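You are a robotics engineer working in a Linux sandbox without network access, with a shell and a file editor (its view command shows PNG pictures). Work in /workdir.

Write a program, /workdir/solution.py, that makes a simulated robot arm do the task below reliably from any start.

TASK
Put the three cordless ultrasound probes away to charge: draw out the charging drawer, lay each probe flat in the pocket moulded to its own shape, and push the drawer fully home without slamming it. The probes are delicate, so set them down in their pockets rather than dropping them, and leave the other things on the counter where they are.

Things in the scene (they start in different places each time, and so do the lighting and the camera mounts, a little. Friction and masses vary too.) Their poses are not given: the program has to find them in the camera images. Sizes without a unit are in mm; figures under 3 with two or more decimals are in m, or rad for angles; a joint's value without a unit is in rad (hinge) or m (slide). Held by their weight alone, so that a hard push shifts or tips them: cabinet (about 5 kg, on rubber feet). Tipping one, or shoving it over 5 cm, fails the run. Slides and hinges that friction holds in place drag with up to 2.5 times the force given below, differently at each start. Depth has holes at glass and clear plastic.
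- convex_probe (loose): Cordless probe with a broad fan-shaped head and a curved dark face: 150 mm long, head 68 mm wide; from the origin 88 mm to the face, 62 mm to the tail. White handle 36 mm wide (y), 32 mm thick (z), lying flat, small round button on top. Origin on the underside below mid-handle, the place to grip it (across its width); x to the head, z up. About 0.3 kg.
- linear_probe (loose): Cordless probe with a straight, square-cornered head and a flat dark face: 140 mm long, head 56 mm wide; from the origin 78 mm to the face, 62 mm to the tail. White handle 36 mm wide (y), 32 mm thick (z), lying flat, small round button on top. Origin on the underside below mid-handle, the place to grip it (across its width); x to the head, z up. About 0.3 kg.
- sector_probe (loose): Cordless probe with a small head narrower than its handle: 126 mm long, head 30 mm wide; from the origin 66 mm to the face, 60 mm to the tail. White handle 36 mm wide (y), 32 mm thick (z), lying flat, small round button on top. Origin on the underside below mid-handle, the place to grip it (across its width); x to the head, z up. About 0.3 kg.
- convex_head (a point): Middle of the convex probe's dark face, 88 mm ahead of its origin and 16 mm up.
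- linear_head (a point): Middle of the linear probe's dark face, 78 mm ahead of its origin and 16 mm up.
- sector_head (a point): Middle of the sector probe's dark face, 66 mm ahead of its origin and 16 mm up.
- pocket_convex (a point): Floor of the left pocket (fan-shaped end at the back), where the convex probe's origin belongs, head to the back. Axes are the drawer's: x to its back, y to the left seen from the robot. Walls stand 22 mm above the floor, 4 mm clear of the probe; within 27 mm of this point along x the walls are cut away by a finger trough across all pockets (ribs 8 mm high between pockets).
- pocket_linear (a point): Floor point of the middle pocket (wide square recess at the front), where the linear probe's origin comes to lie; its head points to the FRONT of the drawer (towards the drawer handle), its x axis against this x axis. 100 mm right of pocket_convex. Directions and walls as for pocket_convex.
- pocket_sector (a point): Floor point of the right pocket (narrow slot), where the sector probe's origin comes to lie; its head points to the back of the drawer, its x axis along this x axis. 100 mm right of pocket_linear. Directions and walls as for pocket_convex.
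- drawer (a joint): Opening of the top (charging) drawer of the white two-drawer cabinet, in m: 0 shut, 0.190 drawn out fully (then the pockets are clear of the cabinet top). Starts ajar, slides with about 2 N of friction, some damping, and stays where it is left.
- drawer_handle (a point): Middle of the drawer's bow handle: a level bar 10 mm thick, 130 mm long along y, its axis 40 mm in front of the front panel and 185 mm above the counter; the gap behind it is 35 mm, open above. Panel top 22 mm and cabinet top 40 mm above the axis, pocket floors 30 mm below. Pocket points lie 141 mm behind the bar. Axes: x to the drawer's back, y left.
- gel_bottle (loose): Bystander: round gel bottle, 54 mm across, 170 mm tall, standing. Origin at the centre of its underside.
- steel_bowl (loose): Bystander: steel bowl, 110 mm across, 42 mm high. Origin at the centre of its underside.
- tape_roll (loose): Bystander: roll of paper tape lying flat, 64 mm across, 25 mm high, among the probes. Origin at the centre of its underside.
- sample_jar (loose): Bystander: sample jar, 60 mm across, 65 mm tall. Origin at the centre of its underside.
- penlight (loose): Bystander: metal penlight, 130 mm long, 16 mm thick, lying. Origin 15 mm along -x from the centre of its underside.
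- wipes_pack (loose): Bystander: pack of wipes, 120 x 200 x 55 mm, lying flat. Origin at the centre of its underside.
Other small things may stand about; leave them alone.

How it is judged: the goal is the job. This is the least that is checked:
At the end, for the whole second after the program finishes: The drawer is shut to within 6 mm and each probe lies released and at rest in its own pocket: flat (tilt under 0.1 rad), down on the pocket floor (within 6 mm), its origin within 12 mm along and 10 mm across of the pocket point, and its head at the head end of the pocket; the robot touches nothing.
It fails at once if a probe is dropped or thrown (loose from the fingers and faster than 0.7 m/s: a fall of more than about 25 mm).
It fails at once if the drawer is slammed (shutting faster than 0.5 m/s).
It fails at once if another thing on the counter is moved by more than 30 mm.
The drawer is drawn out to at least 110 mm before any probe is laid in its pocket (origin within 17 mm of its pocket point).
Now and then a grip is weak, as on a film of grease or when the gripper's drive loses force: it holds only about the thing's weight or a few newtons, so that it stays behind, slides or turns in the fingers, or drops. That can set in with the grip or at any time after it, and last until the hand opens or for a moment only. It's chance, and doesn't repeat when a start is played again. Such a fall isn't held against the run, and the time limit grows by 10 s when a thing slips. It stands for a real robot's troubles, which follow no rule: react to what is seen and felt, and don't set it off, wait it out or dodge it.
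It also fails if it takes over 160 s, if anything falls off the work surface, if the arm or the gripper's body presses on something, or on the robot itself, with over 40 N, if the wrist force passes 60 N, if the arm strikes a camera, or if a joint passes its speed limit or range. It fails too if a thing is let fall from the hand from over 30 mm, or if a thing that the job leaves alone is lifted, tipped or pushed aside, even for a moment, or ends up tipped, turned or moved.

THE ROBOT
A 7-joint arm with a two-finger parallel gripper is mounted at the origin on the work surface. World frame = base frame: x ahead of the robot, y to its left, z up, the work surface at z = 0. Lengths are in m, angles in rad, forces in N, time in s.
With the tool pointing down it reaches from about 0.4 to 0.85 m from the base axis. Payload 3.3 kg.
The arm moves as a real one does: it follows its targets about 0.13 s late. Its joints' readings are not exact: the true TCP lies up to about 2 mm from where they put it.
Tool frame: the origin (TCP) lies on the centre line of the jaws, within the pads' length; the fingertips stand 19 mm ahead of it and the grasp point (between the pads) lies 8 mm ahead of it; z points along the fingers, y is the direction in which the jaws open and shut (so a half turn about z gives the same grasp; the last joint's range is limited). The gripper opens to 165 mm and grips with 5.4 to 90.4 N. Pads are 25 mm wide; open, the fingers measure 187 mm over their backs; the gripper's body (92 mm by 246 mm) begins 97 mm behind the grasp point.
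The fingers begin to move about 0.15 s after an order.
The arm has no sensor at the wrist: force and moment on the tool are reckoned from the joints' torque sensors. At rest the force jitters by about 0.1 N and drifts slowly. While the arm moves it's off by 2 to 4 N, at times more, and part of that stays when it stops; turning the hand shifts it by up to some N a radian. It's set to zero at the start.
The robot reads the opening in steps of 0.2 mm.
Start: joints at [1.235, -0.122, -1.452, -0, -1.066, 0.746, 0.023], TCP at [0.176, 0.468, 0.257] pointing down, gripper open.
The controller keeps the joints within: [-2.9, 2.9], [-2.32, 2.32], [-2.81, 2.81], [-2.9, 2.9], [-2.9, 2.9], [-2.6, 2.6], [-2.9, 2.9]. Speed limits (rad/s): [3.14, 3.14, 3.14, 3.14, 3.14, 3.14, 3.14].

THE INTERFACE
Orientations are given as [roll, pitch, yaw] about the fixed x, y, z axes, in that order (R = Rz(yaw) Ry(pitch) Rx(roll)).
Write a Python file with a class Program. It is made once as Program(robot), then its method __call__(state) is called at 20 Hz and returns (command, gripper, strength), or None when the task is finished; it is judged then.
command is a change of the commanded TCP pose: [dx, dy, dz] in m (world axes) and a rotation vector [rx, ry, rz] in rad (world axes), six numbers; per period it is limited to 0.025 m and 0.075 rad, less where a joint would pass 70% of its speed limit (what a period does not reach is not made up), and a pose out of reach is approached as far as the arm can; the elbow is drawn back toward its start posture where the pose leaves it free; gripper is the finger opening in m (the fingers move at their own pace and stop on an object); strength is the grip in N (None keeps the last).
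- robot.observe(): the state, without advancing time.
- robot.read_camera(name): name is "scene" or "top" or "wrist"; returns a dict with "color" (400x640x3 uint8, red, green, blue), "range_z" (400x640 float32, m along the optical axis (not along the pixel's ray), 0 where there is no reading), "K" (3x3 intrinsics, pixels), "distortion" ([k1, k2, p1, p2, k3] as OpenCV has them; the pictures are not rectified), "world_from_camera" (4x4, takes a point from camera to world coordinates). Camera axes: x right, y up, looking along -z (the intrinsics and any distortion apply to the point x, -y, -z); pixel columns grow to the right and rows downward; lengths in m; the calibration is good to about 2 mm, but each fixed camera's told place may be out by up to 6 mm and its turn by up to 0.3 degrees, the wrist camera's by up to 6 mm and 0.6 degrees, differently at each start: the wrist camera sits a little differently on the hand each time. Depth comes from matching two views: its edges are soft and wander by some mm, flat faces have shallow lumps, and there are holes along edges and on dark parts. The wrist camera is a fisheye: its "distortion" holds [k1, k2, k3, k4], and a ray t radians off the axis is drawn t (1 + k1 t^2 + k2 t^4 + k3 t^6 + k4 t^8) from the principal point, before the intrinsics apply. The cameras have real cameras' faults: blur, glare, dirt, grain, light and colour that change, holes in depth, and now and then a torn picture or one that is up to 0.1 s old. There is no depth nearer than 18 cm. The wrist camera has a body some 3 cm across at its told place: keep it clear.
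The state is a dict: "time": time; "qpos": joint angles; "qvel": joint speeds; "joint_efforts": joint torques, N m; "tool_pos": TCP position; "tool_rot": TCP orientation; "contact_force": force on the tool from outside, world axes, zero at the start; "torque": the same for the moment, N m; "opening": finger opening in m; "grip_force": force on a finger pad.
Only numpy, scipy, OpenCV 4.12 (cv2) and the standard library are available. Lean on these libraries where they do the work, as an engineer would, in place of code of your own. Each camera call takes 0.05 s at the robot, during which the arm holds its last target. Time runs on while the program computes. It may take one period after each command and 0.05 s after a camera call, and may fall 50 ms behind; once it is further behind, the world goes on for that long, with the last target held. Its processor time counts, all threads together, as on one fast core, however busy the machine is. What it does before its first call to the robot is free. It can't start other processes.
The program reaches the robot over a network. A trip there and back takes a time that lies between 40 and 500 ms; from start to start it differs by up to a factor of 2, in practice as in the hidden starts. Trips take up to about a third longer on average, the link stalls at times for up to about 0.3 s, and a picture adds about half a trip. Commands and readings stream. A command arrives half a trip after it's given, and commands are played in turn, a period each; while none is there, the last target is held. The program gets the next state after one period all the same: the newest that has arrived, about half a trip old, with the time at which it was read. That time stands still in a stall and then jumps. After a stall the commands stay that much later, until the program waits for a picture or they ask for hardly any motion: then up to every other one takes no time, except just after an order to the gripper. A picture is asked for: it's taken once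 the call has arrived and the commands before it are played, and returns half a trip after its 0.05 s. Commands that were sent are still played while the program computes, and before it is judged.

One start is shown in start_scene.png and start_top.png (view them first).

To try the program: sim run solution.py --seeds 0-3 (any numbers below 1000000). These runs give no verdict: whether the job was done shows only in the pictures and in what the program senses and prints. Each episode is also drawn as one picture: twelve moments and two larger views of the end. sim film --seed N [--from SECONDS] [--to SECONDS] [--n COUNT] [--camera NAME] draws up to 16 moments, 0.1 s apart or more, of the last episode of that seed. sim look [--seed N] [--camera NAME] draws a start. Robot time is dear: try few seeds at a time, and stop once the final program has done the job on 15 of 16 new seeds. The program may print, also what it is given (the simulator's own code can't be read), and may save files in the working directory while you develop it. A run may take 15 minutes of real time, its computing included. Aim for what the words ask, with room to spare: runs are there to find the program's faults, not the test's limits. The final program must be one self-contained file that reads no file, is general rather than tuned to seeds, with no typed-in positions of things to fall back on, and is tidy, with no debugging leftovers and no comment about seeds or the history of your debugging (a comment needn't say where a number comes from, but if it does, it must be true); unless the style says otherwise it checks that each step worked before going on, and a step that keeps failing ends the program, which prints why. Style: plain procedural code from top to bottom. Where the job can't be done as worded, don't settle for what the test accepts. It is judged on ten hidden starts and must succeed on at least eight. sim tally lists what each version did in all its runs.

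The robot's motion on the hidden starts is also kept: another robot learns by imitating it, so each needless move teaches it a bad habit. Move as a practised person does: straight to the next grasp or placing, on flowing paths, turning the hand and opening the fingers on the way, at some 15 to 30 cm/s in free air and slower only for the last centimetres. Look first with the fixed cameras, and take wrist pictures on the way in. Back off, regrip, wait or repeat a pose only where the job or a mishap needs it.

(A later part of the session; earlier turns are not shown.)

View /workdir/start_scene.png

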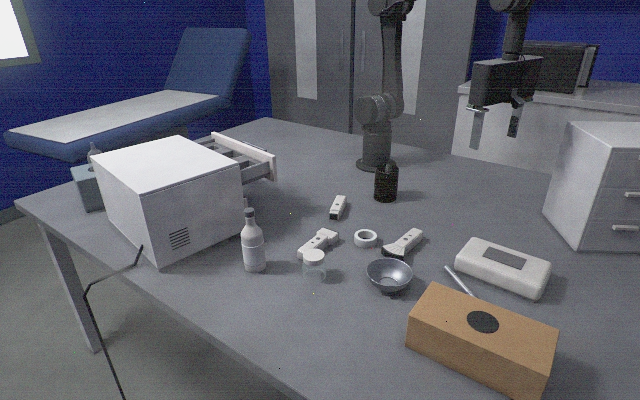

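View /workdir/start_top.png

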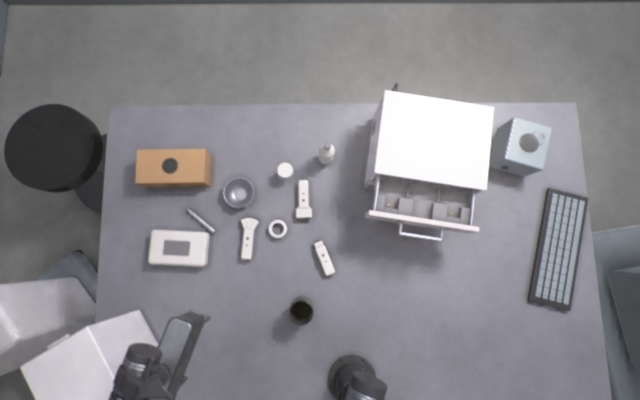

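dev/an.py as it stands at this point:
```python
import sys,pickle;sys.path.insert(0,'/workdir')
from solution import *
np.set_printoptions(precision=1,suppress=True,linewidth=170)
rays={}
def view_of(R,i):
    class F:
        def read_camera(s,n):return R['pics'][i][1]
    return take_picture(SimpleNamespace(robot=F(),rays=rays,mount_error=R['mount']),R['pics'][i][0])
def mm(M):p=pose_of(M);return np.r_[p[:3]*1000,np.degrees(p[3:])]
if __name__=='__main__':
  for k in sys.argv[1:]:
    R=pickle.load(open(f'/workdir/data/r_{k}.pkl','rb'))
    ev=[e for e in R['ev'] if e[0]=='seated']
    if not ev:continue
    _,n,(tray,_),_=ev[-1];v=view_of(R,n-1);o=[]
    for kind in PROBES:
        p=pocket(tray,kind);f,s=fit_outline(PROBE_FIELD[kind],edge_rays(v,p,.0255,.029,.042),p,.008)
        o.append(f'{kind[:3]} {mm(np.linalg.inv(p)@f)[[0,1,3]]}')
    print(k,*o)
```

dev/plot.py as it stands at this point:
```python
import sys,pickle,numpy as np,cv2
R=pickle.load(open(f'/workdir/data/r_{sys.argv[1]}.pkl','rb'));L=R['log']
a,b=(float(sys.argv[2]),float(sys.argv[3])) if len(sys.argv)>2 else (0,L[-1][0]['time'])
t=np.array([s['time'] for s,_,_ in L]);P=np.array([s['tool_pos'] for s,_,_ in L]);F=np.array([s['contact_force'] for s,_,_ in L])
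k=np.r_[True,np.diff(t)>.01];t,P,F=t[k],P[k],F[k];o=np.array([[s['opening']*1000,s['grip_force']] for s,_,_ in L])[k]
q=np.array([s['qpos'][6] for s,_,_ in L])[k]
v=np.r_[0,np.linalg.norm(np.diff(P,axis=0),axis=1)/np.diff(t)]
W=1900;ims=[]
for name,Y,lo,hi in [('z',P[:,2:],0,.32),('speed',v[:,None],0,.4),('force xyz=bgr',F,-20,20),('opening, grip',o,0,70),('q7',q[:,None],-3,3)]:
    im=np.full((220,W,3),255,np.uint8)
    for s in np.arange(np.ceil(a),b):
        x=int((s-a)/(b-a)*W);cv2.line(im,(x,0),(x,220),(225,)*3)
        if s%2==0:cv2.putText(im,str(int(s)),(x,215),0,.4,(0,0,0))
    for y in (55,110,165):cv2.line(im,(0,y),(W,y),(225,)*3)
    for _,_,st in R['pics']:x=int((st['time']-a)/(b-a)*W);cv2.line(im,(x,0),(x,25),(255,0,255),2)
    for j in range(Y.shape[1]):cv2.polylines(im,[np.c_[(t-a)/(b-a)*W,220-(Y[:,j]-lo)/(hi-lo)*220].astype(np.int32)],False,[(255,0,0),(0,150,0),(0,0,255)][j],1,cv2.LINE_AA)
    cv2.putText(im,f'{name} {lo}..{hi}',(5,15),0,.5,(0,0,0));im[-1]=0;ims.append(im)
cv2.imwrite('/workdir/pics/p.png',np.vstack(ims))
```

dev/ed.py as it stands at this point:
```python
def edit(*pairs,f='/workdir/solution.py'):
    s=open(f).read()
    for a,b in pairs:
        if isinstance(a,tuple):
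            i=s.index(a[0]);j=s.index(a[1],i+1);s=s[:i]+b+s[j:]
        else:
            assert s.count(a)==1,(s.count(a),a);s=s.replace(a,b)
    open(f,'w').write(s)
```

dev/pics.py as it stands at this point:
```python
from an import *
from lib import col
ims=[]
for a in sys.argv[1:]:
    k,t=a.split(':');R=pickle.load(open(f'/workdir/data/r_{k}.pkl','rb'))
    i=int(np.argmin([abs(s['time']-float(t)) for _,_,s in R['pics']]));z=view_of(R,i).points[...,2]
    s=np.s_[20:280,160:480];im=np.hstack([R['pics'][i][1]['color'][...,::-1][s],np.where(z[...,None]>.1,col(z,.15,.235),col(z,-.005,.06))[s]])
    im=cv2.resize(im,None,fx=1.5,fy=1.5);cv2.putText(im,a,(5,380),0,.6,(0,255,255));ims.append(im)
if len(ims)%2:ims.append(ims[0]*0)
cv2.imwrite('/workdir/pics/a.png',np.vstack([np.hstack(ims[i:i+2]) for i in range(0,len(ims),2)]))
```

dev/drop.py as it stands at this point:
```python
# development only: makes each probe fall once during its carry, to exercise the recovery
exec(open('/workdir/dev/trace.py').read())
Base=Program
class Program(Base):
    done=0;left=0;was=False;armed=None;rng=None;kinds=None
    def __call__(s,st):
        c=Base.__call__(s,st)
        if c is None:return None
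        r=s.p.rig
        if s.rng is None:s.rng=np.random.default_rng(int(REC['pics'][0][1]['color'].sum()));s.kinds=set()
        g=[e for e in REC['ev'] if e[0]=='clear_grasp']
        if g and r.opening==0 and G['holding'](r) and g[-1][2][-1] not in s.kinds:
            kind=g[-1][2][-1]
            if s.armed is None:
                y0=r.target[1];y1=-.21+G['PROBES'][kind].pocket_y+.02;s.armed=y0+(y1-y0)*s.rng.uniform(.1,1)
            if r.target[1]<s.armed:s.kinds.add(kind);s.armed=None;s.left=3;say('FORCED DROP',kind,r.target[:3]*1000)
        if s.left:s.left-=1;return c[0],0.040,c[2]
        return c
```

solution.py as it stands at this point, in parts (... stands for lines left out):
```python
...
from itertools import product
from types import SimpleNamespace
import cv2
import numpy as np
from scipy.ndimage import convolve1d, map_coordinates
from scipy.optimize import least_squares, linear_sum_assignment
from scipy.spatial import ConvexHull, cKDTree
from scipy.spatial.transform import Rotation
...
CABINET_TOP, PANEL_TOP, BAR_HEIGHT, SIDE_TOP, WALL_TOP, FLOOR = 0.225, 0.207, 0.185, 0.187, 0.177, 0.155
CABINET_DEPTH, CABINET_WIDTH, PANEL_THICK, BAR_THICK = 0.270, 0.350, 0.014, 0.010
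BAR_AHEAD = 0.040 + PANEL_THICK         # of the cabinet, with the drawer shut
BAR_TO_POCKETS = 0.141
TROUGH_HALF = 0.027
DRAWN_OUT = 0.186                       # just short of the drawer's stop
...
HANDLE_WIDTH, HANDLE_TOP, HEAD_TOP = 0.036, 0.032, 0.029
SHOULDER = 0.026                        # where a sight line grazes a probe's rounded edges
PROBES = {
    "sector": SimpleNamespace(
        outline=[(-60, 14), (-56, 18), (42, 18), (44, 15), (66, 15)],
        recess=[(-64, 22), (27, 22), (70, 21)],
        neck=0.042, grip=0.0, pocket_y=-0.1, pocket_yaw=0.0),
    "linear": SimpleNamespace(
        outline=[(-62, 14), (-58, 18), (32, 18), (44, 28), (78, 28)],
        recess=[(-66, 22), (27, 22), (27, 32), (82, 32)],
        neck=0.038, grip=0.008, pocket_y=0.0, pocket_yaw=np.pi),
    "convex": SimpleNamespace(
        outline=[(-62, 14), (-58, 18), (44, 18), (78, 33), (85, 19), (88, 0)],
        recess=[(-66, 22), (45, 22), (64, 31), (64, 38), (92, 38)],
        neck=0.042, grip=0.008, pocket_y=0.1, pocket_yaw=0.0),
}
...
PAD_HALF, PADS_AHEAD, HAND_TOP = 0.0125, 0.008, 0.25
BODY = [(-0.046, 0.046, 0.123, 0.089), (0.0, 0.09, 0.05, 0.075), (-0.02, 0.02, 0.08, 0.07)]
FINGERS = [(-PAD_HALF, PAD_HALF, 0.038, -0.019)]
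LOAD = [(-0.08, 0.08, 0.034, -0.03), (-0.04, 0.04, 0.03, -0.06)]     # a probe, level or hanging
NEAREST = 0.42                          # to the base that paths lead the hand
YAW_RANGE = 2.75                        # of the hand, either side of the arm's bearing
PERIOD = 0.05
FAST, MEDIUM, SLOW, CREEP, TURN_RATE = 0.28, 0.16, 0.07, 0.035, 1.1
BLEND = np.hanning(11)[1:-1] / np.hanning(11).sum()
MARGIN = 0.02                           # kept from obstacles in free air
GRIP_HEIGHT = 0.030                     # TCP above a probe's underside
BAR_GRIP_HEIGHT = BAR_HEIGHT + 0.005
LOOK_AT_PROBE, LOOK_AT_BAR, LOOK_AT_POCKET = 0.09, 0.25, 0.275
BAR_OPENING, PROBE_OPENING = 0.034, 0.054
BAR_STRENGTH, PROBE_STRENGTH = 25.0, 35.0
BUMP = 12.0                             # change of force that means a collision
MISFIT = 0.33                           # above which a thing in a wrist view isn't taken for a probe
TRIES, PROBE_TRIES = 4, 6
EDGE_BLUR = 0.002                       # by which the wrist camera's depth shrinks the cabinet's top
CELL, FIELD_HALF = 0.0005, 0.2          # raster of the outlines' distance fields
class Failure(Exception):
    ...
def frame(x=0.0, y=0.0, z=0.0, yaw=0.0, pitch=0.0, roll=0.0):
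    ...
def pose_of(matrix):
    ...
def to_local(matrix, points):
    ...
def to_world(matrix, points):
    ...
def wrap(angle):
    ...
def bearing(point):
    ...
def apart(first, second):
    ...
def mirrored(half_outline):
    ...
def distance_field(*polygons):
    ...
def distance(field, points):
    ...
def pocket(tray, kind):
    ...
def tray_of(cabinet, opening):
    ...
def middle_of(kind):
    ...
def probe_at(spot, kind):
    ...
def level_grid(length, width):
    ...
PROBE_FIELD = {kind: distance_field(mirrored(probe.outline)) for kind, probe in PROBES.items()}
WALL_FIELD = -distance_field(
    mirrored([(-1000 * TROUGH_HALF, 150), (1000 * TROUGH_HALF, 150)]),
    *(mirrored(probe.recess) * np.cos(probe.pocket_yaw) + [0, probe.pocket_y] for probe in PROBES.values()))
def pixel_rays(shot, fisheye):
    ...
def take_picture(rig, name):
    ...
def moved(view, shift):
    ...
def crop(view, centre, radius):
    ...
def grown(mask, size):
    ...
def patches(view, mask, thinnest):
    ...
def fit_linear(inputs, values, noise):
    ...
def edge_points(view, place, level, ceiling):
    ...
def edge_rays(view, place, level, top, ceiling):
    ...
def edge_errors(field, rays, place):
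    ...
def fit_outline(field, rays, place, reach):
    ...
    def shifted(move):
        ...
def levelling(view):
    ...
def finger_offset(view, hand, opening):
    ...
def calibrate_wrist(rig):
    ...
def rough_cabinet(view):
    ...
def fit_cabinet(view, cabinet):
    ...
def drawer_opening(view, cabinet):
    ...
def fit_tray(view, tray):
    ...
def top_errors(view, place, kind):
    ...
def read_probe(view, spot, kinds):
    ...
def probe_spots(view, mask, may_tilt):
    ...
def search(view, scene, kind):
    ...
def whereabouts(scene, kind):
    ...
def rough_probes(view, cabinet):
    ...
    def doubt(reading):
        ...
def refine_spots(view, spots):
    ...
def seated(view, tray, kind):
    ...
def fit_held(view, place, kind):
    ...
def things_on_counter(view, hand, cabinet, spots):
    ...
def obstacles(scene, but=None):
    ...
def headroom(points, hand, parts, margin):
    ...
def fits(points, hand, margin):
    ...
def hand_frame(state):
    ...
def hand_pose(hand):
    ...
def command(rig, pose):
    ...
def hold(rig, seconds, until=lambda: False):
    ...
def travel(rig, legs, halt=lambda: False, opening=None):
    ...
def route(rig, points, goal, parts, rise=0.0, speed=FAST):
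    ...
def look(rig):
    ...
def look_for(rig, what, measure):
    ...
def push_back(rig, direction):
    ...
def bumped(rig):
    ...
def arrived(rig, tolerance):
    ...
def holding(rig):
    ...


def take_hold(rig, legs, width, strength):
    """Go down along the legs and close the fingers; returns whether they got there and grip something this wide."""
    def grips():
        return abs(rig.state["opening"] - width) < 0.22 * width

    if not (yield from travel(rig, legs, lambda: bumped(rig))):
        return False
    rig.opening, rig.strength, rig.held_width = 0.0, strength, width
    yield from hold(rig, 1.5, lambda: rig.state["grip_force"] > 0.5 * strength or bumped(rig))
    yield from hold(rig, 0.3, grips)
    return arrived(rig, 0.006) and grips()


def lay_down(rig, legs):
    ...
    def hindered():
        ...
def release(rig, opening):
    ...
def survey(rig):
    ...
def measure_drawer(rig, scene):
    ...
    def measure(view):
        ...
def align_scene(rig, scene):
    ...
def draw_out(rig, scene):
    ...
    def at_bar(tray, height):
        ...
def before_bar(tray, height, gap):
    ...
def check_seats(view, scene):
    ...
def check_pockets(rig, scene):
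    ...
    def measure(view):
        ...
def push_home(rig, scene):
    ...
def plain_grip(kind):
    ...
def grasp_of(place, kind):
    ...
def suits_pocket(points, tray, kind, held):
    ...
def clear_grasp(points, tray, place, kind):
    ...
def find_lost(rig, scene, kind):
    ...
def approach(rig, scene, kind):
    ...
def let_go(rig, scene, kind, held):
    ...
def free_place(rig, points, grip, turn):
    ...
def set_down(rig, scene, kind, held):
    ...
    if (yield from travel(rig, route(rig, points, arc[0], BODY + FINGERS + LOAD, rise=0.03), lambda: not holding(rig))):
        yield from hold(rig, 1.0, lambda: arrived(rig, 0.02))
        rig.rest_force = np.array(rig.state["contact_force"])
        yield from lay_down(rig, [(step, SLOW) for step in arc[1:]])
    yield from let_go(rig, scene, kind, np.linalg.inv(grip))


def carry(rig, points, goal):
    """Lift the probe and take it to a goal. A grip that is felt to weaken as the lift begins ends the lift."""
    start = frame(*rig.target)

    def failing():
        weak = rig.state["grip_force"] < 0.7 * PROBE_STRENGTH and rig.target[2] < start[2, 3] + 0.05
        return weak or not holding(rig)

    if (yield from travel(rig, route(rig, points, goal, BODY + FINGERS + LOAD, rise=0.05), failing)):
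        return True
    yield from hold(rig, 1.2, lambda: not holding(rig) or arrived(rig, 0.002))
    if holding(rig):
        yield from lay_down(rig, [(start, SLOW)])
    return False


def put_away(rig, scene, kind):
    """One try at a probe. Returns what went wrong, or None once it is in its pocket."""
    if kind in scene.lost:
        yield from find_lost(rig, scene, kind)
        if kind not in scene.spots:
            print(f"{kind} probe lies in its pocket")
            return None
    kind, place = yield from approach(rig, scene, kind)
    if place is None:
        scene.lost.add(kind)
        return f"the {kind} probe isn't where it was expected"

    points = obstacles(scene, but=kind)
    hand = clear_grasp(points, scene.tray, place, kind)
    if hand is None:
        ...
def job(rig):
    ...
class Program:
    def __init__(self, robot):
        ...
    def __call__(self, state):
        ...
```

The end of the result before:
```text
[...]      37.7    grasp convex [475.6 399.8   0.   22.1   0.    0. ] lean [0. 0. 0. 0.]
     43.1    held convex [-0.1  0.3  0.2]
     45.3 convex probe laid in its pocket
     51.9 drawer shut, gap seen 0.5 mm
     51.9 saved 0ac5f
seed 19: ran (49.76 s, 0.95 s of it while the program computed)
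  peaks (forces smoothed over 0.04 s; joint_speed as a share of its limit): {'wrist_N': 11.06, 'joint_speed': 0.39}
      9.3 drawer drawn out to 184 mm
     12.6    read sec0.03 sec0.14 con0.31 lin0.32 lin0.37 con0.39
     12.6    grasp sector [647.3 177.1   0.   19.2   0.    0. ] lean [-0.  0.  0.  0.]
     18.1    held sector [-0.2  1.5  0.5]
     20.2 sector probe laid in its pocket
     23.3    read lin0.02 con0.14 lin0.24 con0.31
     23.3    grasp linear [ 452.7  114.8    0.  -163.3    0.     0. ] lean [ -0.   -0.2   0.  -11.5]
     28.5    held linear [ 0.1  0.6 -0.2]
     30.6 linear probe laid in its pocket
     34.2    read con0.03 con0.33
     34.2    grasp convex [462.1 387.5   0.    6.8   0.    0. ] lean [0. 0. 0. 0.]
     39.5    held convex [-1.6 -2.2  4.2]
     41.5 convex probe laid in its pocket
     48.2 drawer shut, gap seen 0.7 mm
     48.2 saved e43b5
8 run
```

```bash
cd /workdir; python3 dev/an.py 2117c 05a3d d54e0 c8100 114b2 d1803 0ac5f e43b5; python3 dev/plot.py c8100; ls -t pics | head -9; sim tally | tail -3
```

View /workdir/pics/p.png

```text
2117c sec [-1.   0.3  0.2] lin [-0.8  0.6  1.1] con [-1.9 -1.3  0.5]
05a3d sec [ 0.5  1.  -0.6] lin [-0.7  0.3 -1.4] con [-1.1 -0.7  0.1]
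d54e0 sec [-0.8  0.7 -0.2] lin [-0.5  0.2 -0.8] con [-2.7 -0.3 -0.5]
c8100 sec [0.2 1.3 1.6] lin [0.2 0.5 0.8] con [-0.4 -1.2 -0.3]
114b2 sec [-0.5  0.1 -1. ] lin [0.3 0.5 0.4] con [-2.3  0.2 -0.3]
d1803 sec [-1.5  2.2  1.2] lin [-0.7  0.5  0.2] con [-3.9  0.2  0.4]
0ac5f sec [ 0.6 -0.5 -1.4] lin [-1.6 -0.4 -0.1] con [-3.7 -0.5  0.4]
e43b5 sec [-0.2  0.8 -0.3] lin [ 0.4  1.2 -1. ] con [-1.8 -1.6 -0.1]
p.png
film_38_19.png
film_38_18.png
film_38_17.png
film_38_16.png
film_38_15.png
film_38_14.png
film_38_13.png
film_38_12.png
version 6, dev/drop.py: 4 runs, on seeds 8-11; peak wrist force 12 N, highest fall 166 mm, largest shift of a thing to be left alone 0 mm
version 7, dev/trace.py: 8 runs, on seeds 12-19; peak wrist force 13 N, highest fall 0 mm, largest shift of a thing to be left alone 0 mm
The program as it stands hasn't run.
```

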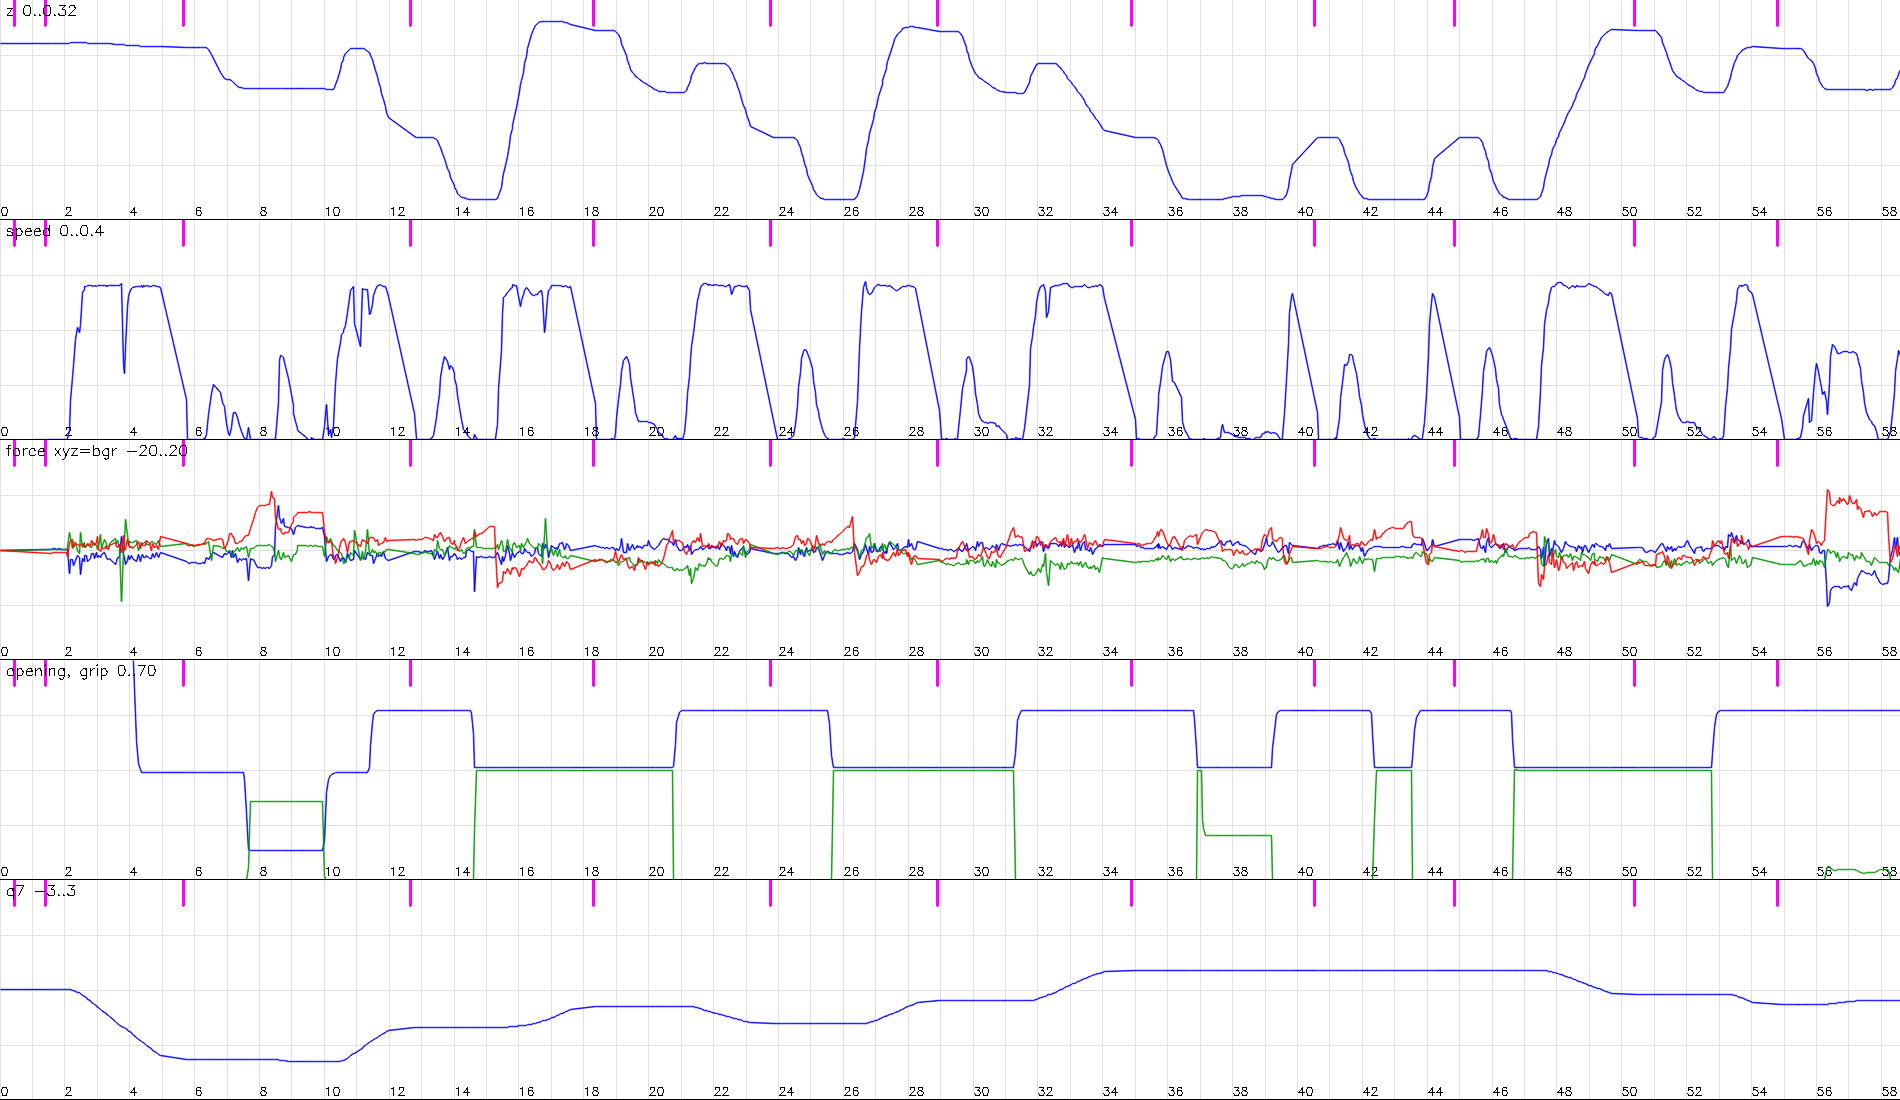

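```bash
cd /workdir; cat > dev/t7.py <<'E'
from an import *
for k in '2117c 05a3d d54e0 c8100 114b2 d1803 0ac5f e43b5 37544 9ac4b f5359 047aa'.split():
    R=pickle.load(open(f'data/r_{k}.pkl','rb'))
    _,n,(tray,_),_=[e for e in R['ev'] if e[0]=='seated'][-1];v=view_of(R,n-1);o=[]
    for kind,x0 in (('sector',-.06),('linear',-.078),('convex',-.062)):
        f=tray@frame(0,PROBES[kind].pocket_y,FLOOR);E=edge_points(v,f,.025,.042);E=E[(np.abs(E[:,1])<.011)&(np.abs(E[:,0]-x0)<.008)]
        W=edge_points(v,f,.011,.042);W=W[(np.abs(np.abs(W[:,1])-.04)<.006)&(np.abs(W[:,0]-.027)<.006)]
        o.append((np.median(E[:,0])-x0-(np.median(W[:,0])-.027))*1000)
    L=R['log'];weak=[round(s['time'],1) for (s,_,g),(s0,_,_) in zip(L[2:],L) if g==0 and s['opening']>.03 and s['grip_force']<24 and s0['grip_force']>30]
    print(k,np.array(o),'force sags at',weak)
E
python3 dev/t7.py
```

```text
2117c [0.4 1.5 0. ] force sags at []
05a3d [1.9 1.3 2.5] force sags at [39.9]
d54e0 [-0.6  1.6  0.5] force sags at []
c8100 [0.9 0.5 2. ] force sags at [37.1, 37.1]
114b2 [ 0.2  0.8 -0.2] force sags at []
d1803 [ 0.3  1.2 -0.1] force sags at [14.4, 14.4]
0ac5f [ 1.   2.1 -0.2] force sags at [35.5, 35.5]
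e43b5 [0.6 1.  0.3] force sags at []
37544 [-0.9  0.1 -1. ] force sags at []
9ac4b [ 1.   2.6 -0.1] force sags at []
f5359 [1.3 1.4 0.4] force sags at [16.2, 16.3]
047aa [1.8 2.5 0. ] force sags at [37.8, 37.9]
```

```bash
cd /workdir; cat > dev/e5.py <<'E'
from ed import edit
edit(
('rig.state["grip_force"] > 0.5 * strength','rig.state["grip_force"] > 0.8 * strength'),
(("def carry(","def put_away("),'''def carry(rig, points, goal):
    """Lift the probe and take it to a goal; returns whether it was held all the way.

    A grip that is felt to weaken as the lift begins is taken anew.
    """
    start = frame(*rig.target)

    def failing():
        weak = rig.state["grip_force"] < 0.6 * PROBE_STRENGTH and rig.target[2] < start[2, 3] + 0.025
        return weak or not holding(rig)

    for _ in range(TRIES):
        if (yield from travel(rig, route(rig, points, goal, BODY + FINGERS + LOAD, rise=0.05), failing)):
            return True
        yield from hold(rig, 1.2, lambda: not holding(rig) or arrived(rig, 0.002))
        if not (holding(rig) and (yield from lay_down(rig, [(start, SLOW)]))):
            break
        print("the grip is weak; taking a new one")
        yield from release(rig, PROBE_OPENING)
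        yield from hold(rig, 1.0, lambda: rig.state["opening"] > PROBE_OPENING - 0.01)
        if not (yield from take_hold(rig, [], HANDLE_WIDTH, PROBE_STRENGTH)):
            break
    return False


'''),
("    if not (yield from travel(rig, legs, lambda: bumped(rig))):","    if legs and not (yield from travel(rig, legs, lambda: bumped(rig))):"),
)
edit(("if g and r.opening==0 and G['holding'](r)","if g and r.opening==0 and r.target[2]>.05 and G['holding'](r)"),("y1=-.21+G['PROBES'][kind].pocket_y+.02","y1=-.21+G['PROBES'][kind].pocket_y+.03"),("s.rng.uniform(.1,1)","s.rng.uniform(0,1)"),f='/workdir/dev/drop.py')
E
python3 dev/e5.py; sim run dev/drop.py --seeds 20-23 | grep -v -e ' tray ' -e printed
```

```text
seed 20: ran (63.93 s, 1.38 s of it while the program computed)
  peaks (forces smoothed over 0.04 s; joint_speed as a share of its limit): {'wrist_N': 9.52, 'joint_speed': 0.36}
      9.6 drawer drawn out to 184 mm
     12.4    read sec0.04 sec0.16 con0.25 con0.27 lin0.28 lin0.28
     12.4    grasp sector [420.   81.4   0.   55.8   0.    0. ] lean [0. 0. 0. 0.]
     16.3 FORCED DROP sector [ 512.6 -247.3  285.8]
     18.1 the grip on the sector probe gave way
     20.0    seated sector False [-32.4 -31.7 -28.9]
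     20.0    read sec0.17 sec0.24
     20.0    search sector [ 536.  -272.8  176.8    7.4    0.3   -1.2]
     22.0    read sec0.07 sec0.16
     22.0    grasp sector [ 530.5 -272.6  176.8    6.5    0.3   -1.2] lean [ 0.  0.  0. -0.]
     25.5    held sector [-0.1 -0.2  0.3]
     27.7 sector probe laid in its pocket
     31.6    read lin0.03 con0.14 lin0.24 con0.31
     31.6    grasp linear [ 435.7  353.9    0.  -172.7    0.     0. ] lean [0. 0. 0. 0.]
     34.1 FORCED DROP linear [439.9 287.7 117.1]
     35.6 the grip on the linear probe gave way
     38.0    read lin0.05 lin0.26
     38.0    search linear [ 442.1  246.2    9.9 -162.2   14.3    0.8]
     40.1    read lin0.11 lin0.19
     40.1    grasp linear [ 449.9  248.    11.9 -162.8   14.3    0.6] lean [-0.  0.  0.  0.]
     45.5    held linear [ 0.7  2.2 -1.8]
     47.6 linear probe laid in its pocket
     50.6    read con0.03 con0.32
     50.6    grasp convex [624.7 163.5   0.   44.8   0.    0. ] lean [-0.  0.  0.  0.]
     53.9 FORCED DROP convex [576.2 -59.5 276.9]
     55.8 the grip on the convex probe gave way
     57.7    seated convex False [-29.   20.5  29. ]
     57.7    read con0.44 con0.46
     57.7    read con1.00 con1.00
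     57.7    read con1.00 con1.00
     57.7    search convex None
     60.4    read con0.50 con0.57
     60.4    search convex None
     62.3    read con0.48 con0.51
     62.3    search convex None
     62.3 giving up: can't find the convex probe on the counter or in the drawer
     62.3 saved ecbe8
seed 21: ran (56.07 s, 1.39 s of it while the program computed)
  peaks (forces smoothed over 0.04 s; joint_speed as a share of its limit): {'wrist_N': 7.56, 'joint_speed': 0.51}
      9.3 drawer drawn out to 183 mm
     12.4    read sec0.03 sec0.13 con0.27 con0.27 lin0.29 lin0.31
     12.4    grasp sector [466.7  96.7   0.   -0.8   0.    0. ] lean [ -3.5  -0.8 -25.8  -0. ]
     16.4 FORCED DROP sector [ 505.7 -149.1  306.1]
     18.6 the grip on the sector probe gave way
     20.5    seated sector False [-32.6 -31.9 -29. ]
     20.5    read sec0.18 sec0.25
     20.5    read sec1.00 sec1.00
     20.5    read sec1.00 sec1.00
     20.5    search sector [ 508.7 -213.2  181.1   -2.7   30.3    4.9]
     22.3    read sec0.26 sec0.31
     22.3    grasp sector [ 504.6 -212.2  183.6   -4.1   30.4    4.2] lean [-1.2 -0.1 -8.6  0. ]
     26.4    held sector [-0.1 -0.7  0.3]
     28.4 sector probe laid in its pocket
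     31.7    read lin0.03 con0.09 lin0.21 con0.26
     31.7    grasp linear [ 635.1  139.8    0.  -106.4    0.     0. ] lean [0. 0. 0. 0.]
     35.5 FORCED DROP linear [ 552.5 -176.   275.4]
     37.2 the grip on the linear probe gave way
     39.0 linear probe lies in its pocket
     42.6    read con0.06 con0.34
     42.6    grasp convex [442.  394.6   0.   70.7   0.    0. ] lean [0. 0. 0. 0.]
     46.1 FORCED DROP convex [521.1 111.6 245.7]
     47.5 the grip on the convex probe gave way
     49.9    read con1.00 con1.00
     49.9    read con0.40 con0.40
     49.9    read con0.60 con0.62
     49.9    search convex None
     51.7    read con0.38 con0.42
     51.7    search convex None
     54.4    seated convex False [-32.7 -31.9 -28.5]
     54.4    read con0.37 con0.38
     54.4    search convex None
     54.4 giving up: can't find the convex probe on the counter or in the drawer
     54.4 saved 05cfb
seed 22: ran (47.93 s, 3.53 s of it while the program computed)
  peaks (forces smoothed over 0.04 s; joint_speed as a share of its limit): {'wrist_N': 9.91, 'joint_speed': 0.39}
      9.3 drawer drawn out to 184 mm
     13.0    read sec0.03 sec0.15 con0.29 lin0.33 lin0.35 con0.39
     13.0    grasp sector [448.2 363.    0.   17.8   0.    0. ] lean [0. 0. 0. 0.]
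     15.7 FORCED DROP sector [463.  248.2 143.5]
     16.9 the grip on the sector probe gave way
     19.3    read sec0.21 sec0.29
     19.3    read sec0.60 sec0.61
     19.3    search sector [502.2 204.1   0.   24.2   0.    0. ]
     21.4    read sec0.23 sec0.32
     21.4    grasp sector [499.9 201.9   0.   24.1   0.    0. ] lean [0. 0. 0. 0.]
     27.0    held sector [-0.2 -0.3  0.6]
     29.1 sector probe laid in its pocket
     32.5    read lin0.04 con0.16 lin0.26 con0.32
     32.5    grasp linear [ 467.2  116.7    0.  -160.1    0.     0. ] lean [0. 0. 0. 0.]
     35.5 FORCED DROP linear [489.5 -28.8 282.1]
     36.8 the grip on the linear probe gave way
     39.2    read lin0.03 lin0.34
     39.2    search linear [552.8  -3.9   0.  -14.3   0.    0. ]
     41.3    read lin0.03 lin0.28
     41.3    grasp linear [543.3  -2.6   0.  -14.7   0.    0. ] lean [  0.    9.    0.  -28.6]
     46.1 giving up: the linear probe lies on its side
     46.1 saved f7ea9
seed 23: ran (46.26 s, 1.12 s of it while the program computed)
  peaks (forces smoothed over 0.04 s; joint_speed as a share of its limit): {'wrist_N': 8.17, 'joint_speed': 0.38}
      9.3 drawer drawn out to 184 mm
     12.4    read sec0.04 sec0.18 con0.27 con0.30 lin0.31 lin0.36
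     12.4    grasp sector [625.8 151.1   0.   29.1   0.    0. ] lean [-0.  0.  0.  0.]
     16.3 FORCED DROP sector [ 554.6 -200.8  276.3]
     18.1 the grip on the sector probe gave way
     20.1    seated sector False [-32.5 -31.9 -28.8]
     20.1    read sec0.13 sec0.22
     20.1    read sec1.00 sec1.00
     20.1    search sector [ 550.4 -195.   164.   -15.7    0.3   31.4]
     21.9    read sec0.21 sec0.28
     21.9    grasp sector [ 545.4 -193.8  163.9  -16.6    0.9   31.4] lean [0. 5. 0. 0.]
     26.4    held sector [-0.1 -1.3  0.1]
     28.4 sector probe laid in its pocket
     32.3    read lin0.15 con0.26 lin0.32 con0.39
     32.3    grasp linear [454.3 366.3   0.  162.9   0.    0. ] lean [-0.  0.  0.  0.]
     36.1 FORCED DROP linear [500.7  42.2 274. ]
     37.2 the grip on the linear probe gave way
     40.2    search linear None
     41.9    read lin1.00 lin1.00
     41.9    search linear None
     44.6    seated linear False [-32.4 -31.6 -28.7]
     44.6    read lin1.00 lin1.00
     44.6    read lin1.00 lin1.00
     44.6    read lin1.00 lin1.00
     44.6    search linear None
     44.6 giving up: can't find the linear probe on the counter or in the drawer
     44.6 saved 81f90
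seed 20 drawn, picture: /workdir/pics/film_42_20.png
seed 21 drawn, picture: /workdir/pics/film_42_21.png
seed 22 drawn, picture: /workdir/pics/film_42_22.png
seed 23 drawn, picture: /workdir/pics/film_42_23.png
4 run
```

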